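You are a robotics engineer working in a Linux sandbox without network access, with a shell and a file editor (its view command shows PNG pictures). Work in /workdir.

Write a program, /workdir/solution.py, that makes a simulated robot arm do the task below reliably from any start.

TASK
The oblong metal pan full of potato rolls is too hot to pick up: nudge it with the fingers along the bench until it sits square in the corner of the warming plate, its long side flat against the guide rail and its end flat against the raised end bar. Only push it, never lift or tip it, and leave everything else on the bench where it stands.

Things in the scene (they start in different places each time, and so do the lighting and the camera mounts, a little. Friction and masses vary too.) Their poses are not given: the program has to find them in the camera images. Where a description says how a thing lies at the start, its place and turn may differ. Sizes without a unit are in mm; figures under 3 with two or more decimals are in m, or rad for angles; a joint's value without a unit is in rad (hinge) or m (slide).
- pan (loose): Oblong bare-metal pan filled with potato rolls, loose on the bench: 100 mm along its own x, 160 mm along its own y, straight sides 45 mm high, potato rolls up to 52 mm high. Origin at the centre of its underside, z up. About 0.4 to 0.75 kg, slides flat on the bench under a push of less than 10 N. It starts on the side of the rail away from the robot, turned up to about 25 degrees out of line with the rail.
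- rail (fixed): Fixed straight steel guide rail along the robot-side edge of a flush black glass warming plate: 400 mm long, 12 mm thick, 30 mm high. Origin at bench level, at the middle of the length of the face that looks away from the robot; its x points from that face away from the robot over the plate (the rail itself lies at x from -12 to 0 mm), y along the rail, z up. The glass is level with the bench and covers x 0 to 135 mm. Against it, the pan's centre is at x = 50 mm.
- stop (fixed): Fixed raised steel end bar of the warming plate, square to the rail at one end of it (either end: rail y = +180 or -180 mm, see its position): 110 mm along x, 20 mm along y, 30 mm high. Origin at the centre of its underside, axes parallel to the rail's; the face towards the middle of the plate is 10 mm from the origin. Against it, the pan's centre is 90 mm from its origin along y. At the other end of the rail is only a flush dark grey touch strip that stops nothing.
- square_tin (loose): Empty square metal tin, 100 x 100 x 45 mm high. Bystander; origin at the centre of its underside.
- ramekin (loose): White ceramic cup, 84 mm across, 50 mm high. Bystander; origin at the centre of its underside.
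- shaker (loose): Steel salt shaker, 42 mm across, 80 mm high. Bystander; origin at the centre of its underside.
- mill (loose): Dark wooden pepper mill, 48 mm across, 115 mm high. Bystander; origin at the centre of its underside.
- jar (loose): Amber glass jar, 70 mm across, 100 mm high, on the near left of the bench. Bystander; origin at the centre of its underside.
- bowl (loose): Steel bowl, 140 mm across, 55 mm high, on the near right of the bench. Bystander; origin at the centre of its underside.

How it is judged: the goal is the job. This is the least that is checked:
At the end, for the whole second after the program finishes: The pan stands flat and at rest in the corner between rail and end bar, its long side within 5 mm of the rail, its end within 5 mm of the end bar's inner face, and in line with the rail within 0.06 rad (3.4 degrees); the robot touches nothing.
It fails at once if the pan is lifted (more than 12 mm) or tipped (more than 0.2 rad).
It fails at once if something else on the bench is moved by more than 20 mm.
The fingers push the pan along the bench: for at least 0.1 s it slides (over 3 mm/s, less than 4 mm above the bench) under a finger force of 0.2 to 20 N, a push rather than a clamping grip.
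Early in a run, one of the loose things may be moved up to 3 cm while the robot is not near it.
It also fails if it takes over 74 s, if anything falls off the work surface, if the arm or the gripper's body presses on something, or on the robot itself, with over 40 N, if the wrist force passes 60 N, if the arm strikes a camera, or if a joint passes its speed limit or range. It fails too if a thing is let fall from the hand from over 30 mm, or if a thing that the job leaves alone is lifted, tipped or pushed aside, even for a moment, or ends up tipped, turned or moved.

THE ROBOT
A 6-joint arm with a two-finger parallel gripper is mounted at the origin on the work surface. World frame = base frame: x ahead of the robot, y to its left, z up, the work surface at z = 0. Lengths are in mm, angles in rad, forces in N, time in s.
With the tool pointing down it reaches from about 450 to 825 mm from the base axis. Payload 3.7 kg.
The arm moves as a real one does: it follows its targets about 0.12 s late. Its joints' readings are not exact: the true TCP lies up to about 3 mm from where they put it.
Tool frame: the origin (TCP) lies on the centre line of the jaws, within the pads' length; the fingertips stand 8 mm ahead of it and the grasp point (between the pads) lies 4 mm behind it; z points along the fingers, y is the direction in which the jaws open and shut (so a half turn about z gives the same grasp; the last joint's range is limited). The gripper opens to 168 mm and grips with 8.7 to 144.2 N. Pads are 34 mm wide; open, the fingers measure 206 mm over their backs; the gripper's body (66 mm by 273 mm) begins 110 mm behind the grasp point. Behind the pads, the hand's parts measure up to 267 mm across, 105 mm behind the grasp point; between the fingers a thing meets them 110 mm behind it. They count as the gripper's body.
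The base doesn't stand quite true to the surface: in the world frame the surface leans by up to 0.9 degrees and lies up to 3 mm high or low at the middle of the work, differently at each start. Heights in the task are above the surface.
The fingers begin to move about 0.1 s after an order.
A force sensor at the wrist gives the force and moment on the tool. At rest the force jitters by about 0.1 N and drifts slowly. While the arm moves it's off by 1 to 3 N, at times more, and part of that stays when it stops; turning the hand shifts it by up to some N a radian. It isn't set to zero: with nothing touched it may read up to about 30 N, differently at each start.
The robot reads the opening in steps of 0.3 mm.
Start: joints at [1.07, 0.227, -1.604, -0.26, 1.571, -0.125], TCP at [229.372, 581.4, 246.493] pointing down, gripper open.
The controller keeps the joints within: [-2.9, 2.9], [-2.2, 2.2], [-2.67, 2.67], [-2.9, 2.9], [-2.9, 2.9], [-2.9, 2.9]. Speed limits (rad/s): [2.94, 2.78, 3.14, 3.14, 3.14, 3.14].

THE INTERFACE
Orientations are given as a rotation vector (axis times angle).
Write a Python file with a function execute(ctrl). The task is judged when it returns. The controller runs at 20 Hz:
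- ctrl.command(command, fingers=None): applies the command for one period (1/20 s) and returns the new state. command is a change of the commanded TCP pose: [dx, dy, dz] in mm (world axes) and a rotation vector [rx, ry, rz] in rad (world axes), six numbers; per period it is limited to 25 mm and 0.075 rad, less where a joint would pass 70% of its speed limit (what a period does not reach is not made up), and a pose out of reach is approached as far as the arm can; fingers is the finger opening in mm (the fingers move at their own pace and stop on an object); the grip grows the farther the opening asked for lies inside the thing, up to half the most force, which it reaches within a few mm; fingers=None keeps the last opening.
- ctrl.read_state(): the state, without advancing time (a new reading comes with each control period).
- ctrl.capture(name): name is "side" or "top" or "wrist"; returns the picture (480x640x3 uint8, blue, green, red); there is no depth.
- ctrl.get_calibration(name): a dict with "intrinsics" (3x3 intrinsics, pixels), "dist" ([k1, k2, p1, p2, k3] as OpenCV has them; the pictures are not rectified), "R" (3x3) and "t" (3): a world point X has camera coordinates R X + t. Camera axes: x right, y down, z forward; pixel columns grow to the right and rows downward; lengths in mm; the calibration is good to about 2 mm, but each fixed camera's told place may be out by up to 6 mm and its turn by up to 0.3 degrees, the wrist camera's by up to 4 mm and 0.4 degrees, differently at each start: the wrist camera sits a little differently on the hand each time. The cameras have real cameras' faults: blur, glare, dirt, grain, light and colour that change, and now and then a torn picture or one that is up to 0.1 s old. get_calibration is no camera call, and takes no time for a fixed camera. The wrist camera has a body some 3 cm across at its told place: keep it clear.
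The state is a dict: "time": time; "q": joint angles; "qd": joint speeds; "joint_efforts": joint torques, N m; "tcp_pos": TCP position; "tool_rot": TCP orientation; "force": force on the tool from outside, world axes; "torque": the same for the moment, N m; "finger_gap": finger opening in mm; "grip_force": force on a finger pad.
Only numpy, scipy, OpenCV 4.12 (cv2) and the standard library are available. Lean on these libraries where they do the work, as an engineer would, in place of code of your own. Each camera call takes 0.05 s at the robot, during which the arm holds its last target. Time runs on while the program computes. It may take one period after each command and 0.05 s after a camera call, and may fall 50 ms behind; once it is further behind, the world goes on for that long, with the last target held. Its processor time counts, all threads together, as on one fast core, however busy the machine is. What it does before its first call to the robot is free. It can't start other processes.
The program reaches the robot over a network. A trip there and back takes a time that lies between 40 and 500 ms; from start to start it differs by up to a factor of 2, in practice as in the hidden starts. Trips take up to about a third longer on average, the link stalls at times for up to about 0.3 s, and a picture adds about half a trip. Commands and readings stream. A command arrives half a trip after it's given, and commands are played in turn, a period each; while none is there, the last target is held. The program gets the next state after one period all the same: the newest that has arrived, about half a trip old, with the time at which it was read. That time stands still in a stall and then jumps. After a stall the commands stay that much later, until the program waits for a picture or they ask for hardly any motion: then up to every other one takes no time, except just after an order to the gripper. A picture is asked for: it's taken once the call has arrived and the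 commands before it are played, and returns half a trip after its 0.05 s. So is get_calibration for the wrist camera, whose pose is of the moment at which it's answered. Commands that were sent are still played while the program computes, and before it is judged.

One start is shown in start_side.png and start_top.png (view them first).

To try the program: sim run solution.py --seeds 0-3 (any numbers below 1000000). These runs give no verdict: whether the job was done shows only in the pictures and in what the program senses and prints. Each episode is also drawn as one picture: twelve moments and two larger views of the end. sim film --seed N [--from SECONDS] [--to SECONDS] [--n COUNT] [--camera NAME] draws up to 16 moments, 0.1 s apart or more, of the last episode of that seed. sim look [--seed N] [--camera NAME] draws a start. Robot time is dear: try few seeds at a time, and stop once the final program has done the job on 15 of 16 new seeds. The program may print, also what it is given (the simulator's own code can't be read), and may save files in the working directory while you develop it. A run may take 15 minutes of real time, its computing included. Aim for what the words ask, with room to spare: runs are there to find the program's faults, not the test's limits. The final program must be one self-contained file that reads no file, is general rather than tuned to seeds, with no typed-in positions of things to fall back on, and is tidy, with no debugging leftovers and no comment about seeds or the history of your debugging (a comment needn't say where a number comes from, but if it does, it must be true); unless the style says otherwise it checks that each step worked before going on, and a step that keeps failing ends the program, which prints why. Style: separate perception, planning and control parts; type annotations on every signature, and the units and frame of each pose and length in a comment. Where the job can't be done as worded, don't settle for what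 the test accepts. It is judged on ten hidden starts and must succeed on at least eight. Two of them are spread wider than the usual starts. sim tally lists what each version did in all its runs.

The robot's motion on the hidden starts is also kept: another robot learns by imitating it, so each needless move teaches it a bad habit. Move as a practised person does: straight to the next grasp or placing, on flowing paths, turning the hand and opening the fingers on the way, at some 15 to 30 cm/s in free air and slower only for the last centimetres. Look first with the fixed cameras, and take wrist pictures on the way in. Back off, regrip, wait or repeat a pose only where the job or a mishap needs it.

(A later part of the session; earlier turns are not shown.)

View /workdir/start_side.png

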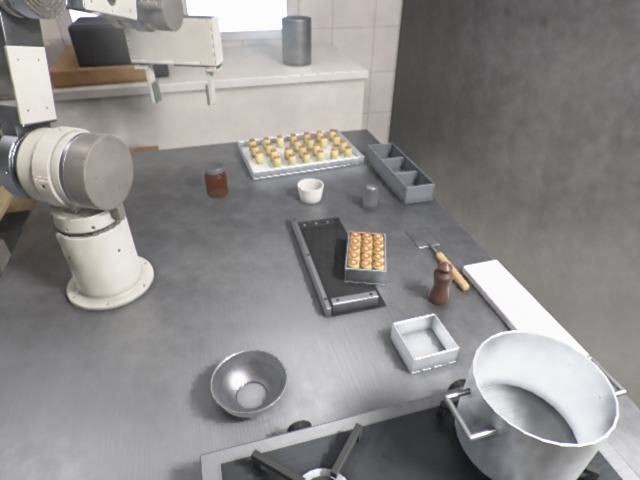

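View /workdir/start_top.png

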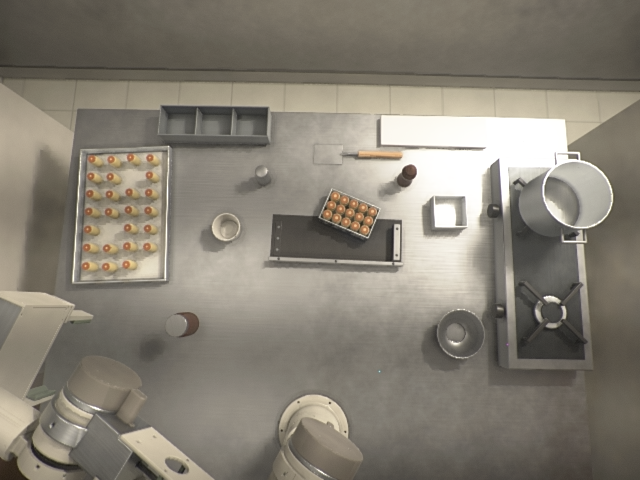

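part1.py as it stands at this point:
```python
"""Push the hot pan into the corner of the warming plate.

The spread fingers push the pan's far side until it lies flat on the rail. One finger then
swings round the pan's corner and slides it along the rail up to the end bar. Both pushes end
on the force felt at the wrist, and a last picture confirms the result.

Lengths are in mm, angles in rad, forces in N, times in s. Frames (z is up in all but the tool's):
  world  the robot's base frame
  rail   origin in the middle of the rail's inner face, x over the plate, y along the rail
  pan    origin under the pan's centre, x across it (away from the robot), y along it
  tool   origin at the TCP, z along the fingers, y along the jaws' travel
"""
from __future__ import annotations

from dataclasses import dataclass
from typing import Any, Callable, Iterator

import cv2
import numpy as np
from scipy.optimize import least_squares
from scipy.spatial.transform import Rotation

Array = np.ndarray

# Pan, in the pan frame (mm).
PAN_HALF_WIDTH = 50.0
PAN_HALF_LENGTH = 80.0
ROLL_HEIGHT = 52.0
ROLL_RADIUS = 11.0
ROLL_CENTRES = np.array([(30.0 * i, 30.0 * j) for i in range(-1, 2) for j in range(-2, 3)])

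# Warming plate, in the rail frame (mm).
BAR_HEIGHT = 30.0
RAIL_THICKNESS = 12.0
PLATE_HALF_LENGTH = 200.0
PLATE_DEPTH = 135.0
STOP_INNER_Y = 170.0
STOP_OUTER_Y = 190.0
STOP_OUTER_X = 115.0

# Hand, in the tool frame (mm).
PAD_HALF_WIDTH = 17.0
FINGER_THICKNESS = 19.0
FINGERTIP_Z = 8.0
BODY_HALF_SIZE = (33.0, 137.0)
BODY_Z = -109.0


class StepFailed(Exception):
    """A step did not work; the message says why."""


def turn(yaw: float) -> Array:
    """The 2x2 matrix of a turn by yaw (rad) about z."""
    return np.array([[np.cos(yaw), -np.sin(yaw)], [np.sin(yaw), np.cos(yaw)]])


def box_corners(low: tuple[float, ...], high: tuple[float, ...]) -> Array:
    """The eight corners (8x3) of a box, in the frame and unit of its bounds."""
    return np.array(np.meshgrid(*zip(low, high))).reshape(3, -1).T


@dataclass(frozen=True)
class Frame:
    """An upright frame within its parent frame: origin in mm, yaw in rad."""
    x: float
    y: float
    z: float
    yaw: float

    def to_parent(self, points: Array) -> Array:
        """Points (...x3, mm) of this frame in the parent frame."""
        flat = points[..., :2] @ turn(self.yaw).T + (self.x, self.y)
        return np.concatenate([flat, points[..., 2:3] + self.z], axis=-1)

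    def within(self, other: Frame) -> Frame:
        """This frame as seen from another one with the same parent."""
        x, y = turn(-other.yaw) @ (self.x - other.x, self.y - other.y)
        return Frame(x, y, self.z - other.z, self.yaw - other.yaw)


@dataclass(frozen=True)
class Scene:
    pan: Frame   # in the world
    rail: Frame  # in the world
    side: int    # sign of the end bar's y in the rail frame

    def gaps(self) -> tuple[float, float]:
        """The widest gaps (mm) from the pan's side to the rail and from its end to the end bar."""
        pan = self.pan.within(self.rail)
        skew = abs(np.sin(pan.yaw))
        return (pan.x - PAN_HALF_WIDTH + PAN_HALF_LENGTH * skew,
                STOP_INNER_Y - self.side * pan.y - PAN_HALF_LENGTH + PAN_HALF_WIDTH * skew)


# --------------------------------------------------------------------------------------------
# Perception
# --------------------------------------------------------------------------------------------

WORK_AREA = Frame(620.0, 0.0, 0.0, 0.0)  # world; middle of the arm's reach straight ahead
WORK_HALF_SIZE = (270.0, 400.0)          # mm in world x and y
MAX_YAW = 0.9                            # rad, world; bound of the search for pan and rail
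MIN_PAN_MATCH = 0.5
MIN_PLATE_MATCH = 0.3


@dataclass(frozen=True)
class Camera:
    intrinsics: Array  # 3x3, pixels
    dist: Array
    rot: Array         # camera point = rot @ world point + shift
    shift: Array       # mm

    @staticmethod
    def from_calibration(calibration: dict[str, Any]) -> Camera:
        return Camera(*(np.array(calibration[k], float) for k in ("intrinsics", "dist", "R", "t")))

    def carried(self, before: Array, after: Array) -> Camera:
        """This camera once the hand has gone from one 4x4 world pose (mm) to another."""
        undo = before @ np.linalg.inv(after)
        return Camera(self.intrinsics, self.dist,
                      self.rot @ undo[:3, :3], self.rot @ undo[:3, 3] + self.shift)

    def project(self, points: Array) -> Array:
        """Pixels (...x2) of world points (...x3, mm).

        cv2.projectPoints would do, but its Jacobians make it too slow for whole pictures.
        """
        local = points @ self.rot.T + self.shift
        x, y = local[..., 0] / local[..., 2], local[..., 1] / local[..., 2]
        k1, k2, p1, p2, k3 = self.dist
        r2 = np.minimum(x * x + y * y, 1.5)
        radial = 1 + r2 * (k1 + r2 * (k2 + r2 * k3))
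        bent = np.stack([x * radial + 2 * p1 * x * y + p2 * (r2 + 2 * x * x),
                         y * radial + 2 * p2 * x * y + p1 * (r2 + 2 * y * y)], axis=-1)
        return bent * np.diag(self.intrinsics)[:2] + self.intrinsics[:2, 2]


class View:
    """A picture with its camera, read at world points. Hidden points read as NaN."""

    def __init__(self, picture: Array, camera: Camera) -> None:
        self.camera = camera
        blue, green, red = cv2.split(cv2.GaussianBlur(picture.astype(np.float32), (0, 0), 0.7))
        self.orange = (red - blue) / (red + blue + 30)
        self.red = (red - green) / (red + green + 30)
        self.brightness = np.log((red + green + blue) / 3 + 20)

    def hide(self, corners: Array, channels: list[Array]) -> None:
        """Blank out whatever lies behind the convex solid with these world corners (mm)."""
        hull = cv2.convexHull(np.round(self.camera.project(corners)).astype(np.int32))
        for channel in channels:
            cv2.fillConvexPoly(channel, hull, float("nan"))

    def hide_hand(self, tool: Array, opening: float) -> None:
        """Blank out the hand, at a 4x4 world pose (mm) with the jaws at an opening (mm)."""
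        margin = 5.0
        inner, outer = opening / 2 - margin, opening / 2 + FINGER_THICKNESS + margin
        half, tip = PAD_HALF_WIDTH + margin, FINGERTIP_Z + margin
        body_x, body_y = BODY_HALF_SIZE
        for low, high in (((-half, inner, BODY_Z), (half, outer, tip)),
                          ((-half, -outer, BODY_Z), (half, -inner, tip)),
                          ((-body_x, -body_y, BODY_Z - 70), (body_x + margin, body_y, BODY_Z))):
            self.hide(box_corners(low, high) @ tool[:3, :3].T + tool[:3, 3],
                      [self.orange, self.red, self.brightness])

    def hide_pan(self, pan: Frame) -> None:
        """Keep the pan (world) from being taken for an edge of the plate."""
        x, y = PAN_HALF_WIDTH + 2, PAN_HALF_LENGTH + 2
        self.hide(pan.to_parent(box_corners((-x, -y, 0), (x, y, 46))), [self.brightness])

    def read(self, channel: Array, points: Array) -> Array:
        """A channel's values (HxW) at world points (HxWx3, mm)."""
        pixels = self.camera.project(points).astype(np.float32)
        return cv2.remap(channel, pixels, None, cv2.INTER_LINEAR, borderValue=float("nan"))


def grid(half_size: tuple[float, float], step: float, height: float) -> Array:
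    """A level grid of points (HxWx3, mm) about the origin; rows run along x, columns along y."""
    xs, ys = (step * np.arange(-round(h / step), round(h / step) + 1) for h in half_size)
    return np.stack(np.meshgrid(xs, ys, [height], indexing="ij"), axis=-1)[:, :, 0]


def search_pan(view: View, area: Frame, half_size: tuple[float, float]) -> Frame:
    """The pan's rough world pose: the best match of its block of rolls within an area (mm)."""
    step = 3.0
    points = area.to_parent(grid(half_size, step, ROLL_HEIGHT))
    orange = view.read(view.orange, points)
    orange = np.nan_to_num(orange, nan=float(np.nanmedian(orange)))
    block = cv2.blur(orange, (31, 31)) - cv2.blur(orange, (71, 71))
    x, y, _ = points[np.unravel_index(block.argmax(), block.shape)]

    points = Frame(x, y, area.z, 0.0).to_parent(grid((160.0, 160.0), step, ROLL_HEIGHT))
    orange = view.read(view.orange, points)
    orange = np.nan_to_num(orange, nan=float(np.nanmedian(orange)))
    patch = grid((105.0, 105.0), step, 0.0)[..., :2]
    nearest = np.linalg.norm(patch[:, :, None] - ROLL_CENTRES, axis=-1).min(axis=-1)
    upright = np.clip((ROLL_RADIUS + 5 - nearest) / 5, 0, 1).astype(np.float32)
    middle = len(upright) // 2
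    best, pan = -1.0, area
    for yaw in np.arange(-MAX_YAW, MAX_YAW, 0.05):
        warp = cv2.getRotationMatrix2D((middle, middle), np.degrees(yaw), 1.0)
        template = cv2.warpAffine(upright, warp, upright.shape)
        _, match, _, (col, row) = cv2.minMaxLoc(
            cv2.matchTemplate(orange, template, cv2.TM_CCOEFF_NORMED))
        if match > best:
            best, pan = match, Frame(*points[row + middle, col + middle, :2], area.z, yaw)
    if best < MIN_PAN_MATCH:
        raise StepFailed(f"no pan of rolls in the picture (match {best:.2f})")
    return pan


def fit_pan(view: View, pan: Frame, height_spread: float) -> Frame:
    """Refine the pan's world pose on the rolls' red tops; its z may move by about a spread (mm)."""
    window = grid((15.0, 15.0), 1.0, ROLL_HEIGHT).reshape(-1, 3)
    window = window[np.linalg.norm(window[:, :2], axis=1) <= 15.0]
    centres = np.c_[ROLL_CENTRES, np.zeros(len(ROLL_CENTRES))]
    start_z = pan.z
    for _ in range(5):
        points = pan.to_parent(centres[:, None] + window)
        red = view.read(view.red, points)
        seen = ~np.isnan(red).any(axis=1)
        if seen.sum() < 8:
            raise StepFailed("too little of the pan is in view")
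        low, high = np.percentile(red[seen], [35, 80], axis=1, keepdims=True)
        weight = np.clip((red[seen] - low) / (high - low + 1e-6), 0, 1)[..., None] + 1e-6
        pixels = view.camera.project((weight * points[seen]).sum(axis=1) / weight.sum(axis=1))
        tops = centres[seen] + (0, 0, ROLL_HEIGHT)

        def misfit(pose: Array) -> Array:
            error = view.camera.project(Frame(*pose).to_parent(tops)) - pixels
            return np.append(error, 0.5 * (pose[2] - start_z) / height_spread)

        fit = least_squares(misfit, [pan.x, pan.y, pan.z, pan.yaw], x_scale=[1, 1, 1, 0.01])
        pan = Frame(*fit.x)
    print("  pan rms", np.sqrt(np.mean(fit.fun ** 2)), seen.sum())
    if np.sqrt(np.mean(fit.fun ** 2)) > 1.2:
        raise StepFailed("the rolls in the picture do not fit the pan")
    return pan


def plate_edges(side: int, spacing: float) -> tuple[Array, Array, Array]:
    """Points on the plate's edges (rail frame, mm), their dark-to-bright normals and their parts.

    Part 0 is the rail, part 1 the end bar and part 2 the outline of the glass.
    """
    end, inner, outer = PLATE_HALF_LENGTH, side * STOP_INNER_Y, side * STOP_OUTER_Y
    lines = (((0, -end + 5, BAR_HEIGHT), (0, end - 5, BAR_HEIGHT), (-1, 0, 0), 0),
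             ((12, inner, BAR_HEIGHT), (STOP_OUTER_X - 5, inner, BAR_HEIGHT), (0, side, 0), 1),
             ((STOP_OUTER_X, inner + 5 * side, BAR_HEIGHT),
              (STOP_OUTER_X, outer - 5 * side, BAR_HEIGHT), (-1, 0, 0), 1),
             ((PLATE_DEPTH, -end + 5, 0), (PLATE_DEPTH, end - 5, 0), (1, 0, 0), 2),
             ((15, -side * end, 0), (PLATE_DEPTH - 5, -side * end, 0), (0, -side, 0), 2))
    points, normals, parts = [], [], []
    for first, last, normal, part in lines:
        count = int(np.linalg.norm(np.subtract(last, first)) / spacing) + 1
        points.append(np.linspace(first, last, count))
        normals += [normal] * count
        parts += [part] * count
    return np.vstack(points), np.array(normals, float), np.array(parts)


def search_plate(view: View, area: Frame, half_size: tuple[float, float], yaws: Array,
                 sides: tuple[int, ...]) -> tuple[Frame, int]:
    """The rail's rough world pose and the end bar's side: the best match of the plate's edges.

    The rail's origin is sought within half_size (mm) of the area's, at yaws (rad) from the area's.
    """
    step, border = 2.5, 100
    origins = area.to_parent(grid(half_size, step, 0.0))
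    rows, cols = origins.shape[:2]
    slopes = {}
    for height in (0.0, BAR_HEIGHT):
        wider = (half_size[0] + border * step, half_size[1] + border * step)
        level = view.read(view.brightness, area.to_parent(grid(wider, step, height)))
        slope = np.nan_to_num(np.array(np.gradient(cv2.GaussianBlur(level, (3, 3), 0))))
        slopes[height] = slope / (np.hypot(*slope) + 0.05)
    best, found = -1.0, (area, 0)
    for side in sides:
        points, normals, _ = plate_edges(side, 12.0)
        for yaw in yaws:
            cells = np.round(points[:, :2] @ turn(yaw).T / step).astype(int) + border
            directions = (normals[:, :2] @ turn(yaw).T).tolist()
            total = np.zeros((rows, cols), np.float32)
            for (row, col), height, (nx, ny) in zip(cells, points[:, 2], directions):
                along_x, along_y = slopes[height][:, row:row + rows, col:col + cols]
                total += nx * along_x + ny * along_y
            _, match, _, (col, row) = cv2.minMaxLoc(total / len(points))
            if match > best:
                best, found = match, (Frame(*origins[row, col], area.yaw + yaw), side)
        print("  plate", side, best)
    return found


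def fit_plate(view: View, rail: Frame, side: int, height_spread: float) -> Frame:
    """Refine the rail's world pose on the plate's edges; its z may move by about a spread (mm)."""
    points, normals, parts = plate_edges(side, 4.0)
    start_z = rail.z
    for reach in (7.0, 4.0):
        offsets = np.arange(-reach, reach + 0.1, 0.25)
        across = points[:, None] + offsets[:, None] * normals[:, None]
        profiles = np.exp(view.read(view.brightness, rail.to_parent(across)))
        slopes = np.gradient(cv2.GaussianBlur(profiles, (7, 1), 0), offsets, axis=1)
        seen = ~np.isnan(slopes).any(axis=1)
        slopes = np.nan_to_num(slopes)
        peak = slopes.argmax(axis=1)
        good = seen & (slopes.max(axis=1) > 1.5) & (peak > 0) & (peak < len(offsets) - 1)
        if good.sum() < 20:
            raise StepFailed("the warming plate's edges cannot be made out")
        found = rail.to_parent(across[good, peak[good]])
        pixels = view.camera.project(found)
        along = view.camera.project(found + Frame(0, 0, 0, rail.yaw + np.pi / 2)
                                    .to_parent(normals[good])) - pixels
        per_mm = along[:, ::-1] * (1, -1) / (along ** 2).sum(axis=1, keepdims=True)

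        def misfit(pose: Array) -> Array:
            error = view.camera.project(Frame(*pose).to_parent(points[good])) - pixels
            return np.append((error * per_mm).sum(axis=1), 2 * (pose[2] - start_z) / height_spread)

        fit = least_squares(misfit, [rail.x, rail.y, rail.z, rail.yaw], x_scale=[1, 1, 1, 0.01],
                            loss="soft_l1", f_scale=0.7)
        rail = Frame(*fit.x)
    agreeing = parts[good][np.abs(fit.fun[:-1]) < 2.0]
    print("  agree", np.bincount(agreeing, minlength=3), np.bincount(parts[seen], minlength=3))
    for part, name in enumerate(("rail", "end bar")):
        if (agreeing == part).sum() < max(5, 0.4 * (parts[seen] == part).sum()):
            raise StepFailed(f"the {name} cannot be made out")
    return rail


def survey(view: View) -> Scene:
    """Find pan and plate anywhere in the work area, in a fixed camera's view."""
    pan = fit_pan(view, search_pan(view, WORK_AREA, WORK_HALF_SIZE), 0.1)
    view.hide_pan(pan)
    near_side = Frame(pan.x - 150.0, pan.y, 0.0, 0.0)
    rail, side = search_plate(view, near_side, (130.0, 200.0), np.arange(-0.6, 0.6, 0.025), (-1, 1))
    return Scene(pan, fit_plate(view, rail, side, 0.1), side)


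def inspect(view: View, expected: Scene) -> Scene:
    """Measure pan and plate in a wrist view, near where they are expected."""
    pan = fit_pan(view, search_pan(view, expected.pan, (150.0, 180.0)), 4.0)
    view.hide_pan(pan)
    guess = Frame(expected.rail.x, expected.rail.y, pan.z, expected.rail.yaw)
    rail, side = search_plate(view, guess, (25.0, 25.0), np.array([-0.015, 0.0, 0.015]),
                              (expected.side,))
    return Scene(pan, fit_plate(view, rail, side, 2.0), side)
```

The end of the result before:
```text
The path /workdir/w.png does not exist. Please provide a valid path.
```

```bash
cd /workdir; sed -i 's/< max(5, 0.4 \* (parts\[seen\] == part).sum())/< 0.4 * (parts[seen] == part).sum()/' part1.py
OMP_NUM_THREADS=1 python3 t1.py | sed 's/np.float64//g' | awk '/^  /{printf "%s |", substr($0,2,($1=="agree")?30:14); next}{print}'
```

View /workdir/m.png

View /workdir/w.png

```text
 pan rms 0.141 | plate -1 0.55 | plate 1 0.550 | agree [94 18 65] [98 28 80] |Scene(pan=Frame(x=(579.9210458071567), y=(-72.6008780441557), z=(-0.001332344652643077), yaw=(0.108406487725975)), rail=Frame(x=(460.19652332308465), y=(-71.29543612262013), z=(0.023070249311261615), yaw=(-0.19905781441283513)), side=-1)
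 pan rms 0.551 | plate -1 0.54 | plate 1 0.546 | agree [86 27 63] [98 28 66] |Scene(pan=Frame(x=(575.2301500696237), y=(-82.913496895736), z=(-0.008377605640644088), yaw=(0.09795954893566507)), rail=Frame(x=(455.98159300889836), y=(-75.22020333206748), z=(0.013356409684565015), yaw=(-0.19139303947370614)), side=-1)
 pan rms 0.434 | plate -1 0.27 | agree [ 0 16 71] [ 0 16 71] |Scene(pan=Frame(x=(575.1217571395437), y=(-74.81280665521575), z=(-5.541947989572605), yaw=(0.10910062764178764)), rail=Frame(x=(454.39243885751546), y=(-70.69109791774729), z=(-3.485380614409909), yaw=(-0.19577483765187784)), side=-1) 0.222083142
 pan rms 0.267 | plate -1 0.59 | plate 1 0.657 | agree [88  8 50] [98 28 87] |looks/top6.png the end bar cannot be made out
 pan rms 0.230 | plate -1 0.64 | plate 1 0.641 | agree [97 17 63] [98 28 78] |looks/top7.png -1 [490. -62.  -7. 137.   0.  24.] 0.51
 pan rms 0.311 | plate -1 0.59 | plate 1 0.640 | agree [98 22 78] [98 28 81] |looks/top8.png 1 [454.  54.   6. 125.  30. -12.] 0.51
 pan rms 0.386 | plate -1 0.59 | plate 1 0.652 | agree [93 20 61] [98 28 82] |looks/top9.png 1 [456. -17.   6. 158.  46.  -9.] 0.5
 pan rms 0.227 | plate -1 0.63 | plate 1 0.633 | agree [97 28 70] [98 28 81] |looks/top10.png -1 [ 464. -100.   -6.  153.  -34.  -17.] 0.49
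 pan rms 0.477 | plate -1 0.54 | plate 1 0.603 | agree [95 22 72] [98 28 83] |looks/top11.png 1 [485. -56. -10. 131. -33.   9.] 0.48
 pan rms 0.158 | plate -1 0.63 | plate 1 0.637 | agree [90  3 19] [98 28 83] |looks/top12.png the end bar cannot be made out
 pan rms 0.190 | plate -1 0.62 | plate 1 0.626 | agree [91 27 38] [98 28 82] |looks/top13.png -1 [511.  35.  -4. 138. -30.   1.] 0.47
 pan rms 0.154 | plate -1 0.58 | plate 1 0.637 | agree [96  3 39] [98 28 81] |looks/top14.png the end bar cannot be made out
 pan rms 0.169 | plate -1 0.59 | plate 1 0.644 | agree [94 28 69] [98 28 81] |looks/top15.png 1 [415. -12.  -8. 161. -47.  -5.] 0.48
 pan rms 0.177 | plate -1 0.63 | plate 1 0.633 | agree [84  3 42] [98 28 82] |looks/top16.png the end bar cannot be made out
 pan rms 0.240 | plate -1 0.57 | plate 1 0.617 | agree [95 24 76] [98 28 82] |looks/top17.png 1 [438.  -7.  -4. 165.  30.   3.] 0.56
 pan rms 0.329 | plate -1 0.58 | plate 1 0.638 | agree [84 28 48] [98 28 82] |looks/top18.png 1 [495. -57.  -8. 160.  44.  12.] 0.49
 pan rms 0.248 | plate -1 0.56 | plate 1 0.610 | agree [98 24 74] [98 28 81] |looks/top19.png 1 [469.  55. -10. 145.  21.  -3.] 0.51
 pan rms 0.446 | plate -1 0.55 | plate 1 0.599 | agree [96  5 69] [98 28 80] |looks/top20.png the end bar cannot be made out
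 pan rms 0.240 | plate -1 0.53 | plate 1 0.612 | agree [95 17 56] [98 28 81] |looks/top21.png 1 [489. -87. -11. 123.  31. -14.] 0.52
 pan rms 0.194 | plate -1 0.59 | plate 1 0.651 | agree [93  7 45] [98 28 83] |looks/top22.png the end bar cannot be made out
 pan rms 0.147 | plate -1 0.64 | plate 1 0.646 | agree [91  9 49] [98 28 82] |looks/top23.png the end bar cannot be made out
 pan rms 0.319 | plate -1 0.60 | plate 1 0.600 | agree [98 14 70] [98 28 79] |looks/top24.png -1 [497. -82.   0. 115. -28. -22.] 0.51
 pan rms 0.335 | plate -1 0.60 | plate 1 0.600 | agree [98  5 69] [98 28 82] |looks/top25.png the end bar cannot be made out
 pan rms 0.136 | plate -1 0.57 | plate 1 0.634 | agree [94 27 54] [98 28 82] |looks/top26.png 1 [ 420. -108.    5.  142.  -29.    3.] 0.51
 pan rms 0.314 | plate -1 0.63 | plate 1 0.630 | agree [98 26 80] [98 28 81] |looks/top27.png -1 [ 483. -118.   -5.  157.   20.   12.] 0.52
 pan rms 0.372 | plate -1 0.58 | plate 1 0.589 | agree [98 17 72] [98 28 80] |looks/top28.png -1 [479. -34.  -9. 117. -47. -15.] 0.52
 pan rms 0.160 | plate -1 0.63 | plate 1 0.632 | agree [87  2 23] [98 28 81] |looks/top29.png the end bar cannot be made out
 pan rms 0.164 | plate -1 0.57 | plate 1 0.639 | agree [91  3 18] [98 28 83] |looks/top30.png the end bar cannot be made out
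 pan rms 0.204 | plate -1 0.65 | plate 1 0.657 | agree [98  3 78] [98 28 83] |looks/top31.png the end bar cannot be made out
 pan rms 0.112 | plate -1 0.51 | plate 1 0.590 | agree [89  3 23] [98 28 82] |looks/top32.png the end bar cannot be made out
 pan rms 0.216 | plate -1 0.59 | plate 1 0.594 | agree [88  1 19] [98 28 81] |looks/top33.png the end bar cannot be made out
 pan rms 0.412 | plate -1 0.53 | plate 1 0.595 | agree [98 21 74] [98 28 79] |looks/top34.png 1 [409. -56.   5. 122.  38.  20.] 0.45
 pan rms 0.108 | plate -1 0.57 | plate 1 0.627 | agree [85  3 31] [98 28 78] |looks/top35.png the end bar cannot be made out
 pan rms 0.211 | plate -1 0.63 | plate 1 0.635 | agree [95 10 56] [98 28 82] |looks/top36.png the end bar cannot be made out
 pan rms 0.149 | plate -1 0.58 | plate 1 0.587 | agree [87  2 17] [98 28 82] |looks/top37.png the end bar cannot be made out
 pan rms 0.319 | plate -1 0.60 | plate 1 0.619 | agree [98  6 74] [98 28 82] |looks/top38.png the end bar cannot be made out
 pan rms 0.266 | plate -1 0.50 | plate 1 0.534 | agree [91  3 43] [98 28 82] |looks/top39.png the end bar cannot be made out
 pan rms 0.116 | plate -1 0.58 | plate 1 0.625 | agree [85  3 20] [98 28 81] |looks/top40.png the end bar cannot be made out
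 pan rms 0.184 | plate -1 0.52 | plate 1 0.564 | agree [98 25 77] [98 28 78] |looks/top41.png 1 [436. -22.   9. 135.   8.  21.] 0.47
 pan rms 0.141 | plate -1 0.54 | plate 1 0.549 | agree [92 17 66] [98 28 80] |pics/look_1.png -1 [460. -71. -11. 118. -22.  18.] 0.48
 pan rms 0.148 | plate -1 0.62 | plate 1 0.625 | agree [91  3 28] [98 28 82] |pics/look_2.png the end bar cannot be made out
 pan rms 0.258 | plate -1 0.61 | plate 1 0.616 | agree [85  2 19] [98 28 81] |pics/look_3.png the end bar cannot be made out
 pan rms 0.274 | plate -1 0.61 | plate 1 0.612 | agree [92 28 38] [98 28 82] |pics/look_4.png -1 [482.  41.   2. 143. -23. -10.] 0.49
 pan rms 0.230 | plate -1 0.62 | plate 1 0.622 | agree [96 27 78] [98 28 81] |pics/look_5.png -1 [505. -42.  -8. 154. -48.  23.] 0.5
 pan rms 0.252 | plate -1 0.57 | plate 1 0.606 | agree [95 20 71] [98 28 81] |pics/look_6.png 1 [495.  40.  -4. 163.  37.  -5.] 0.49
```

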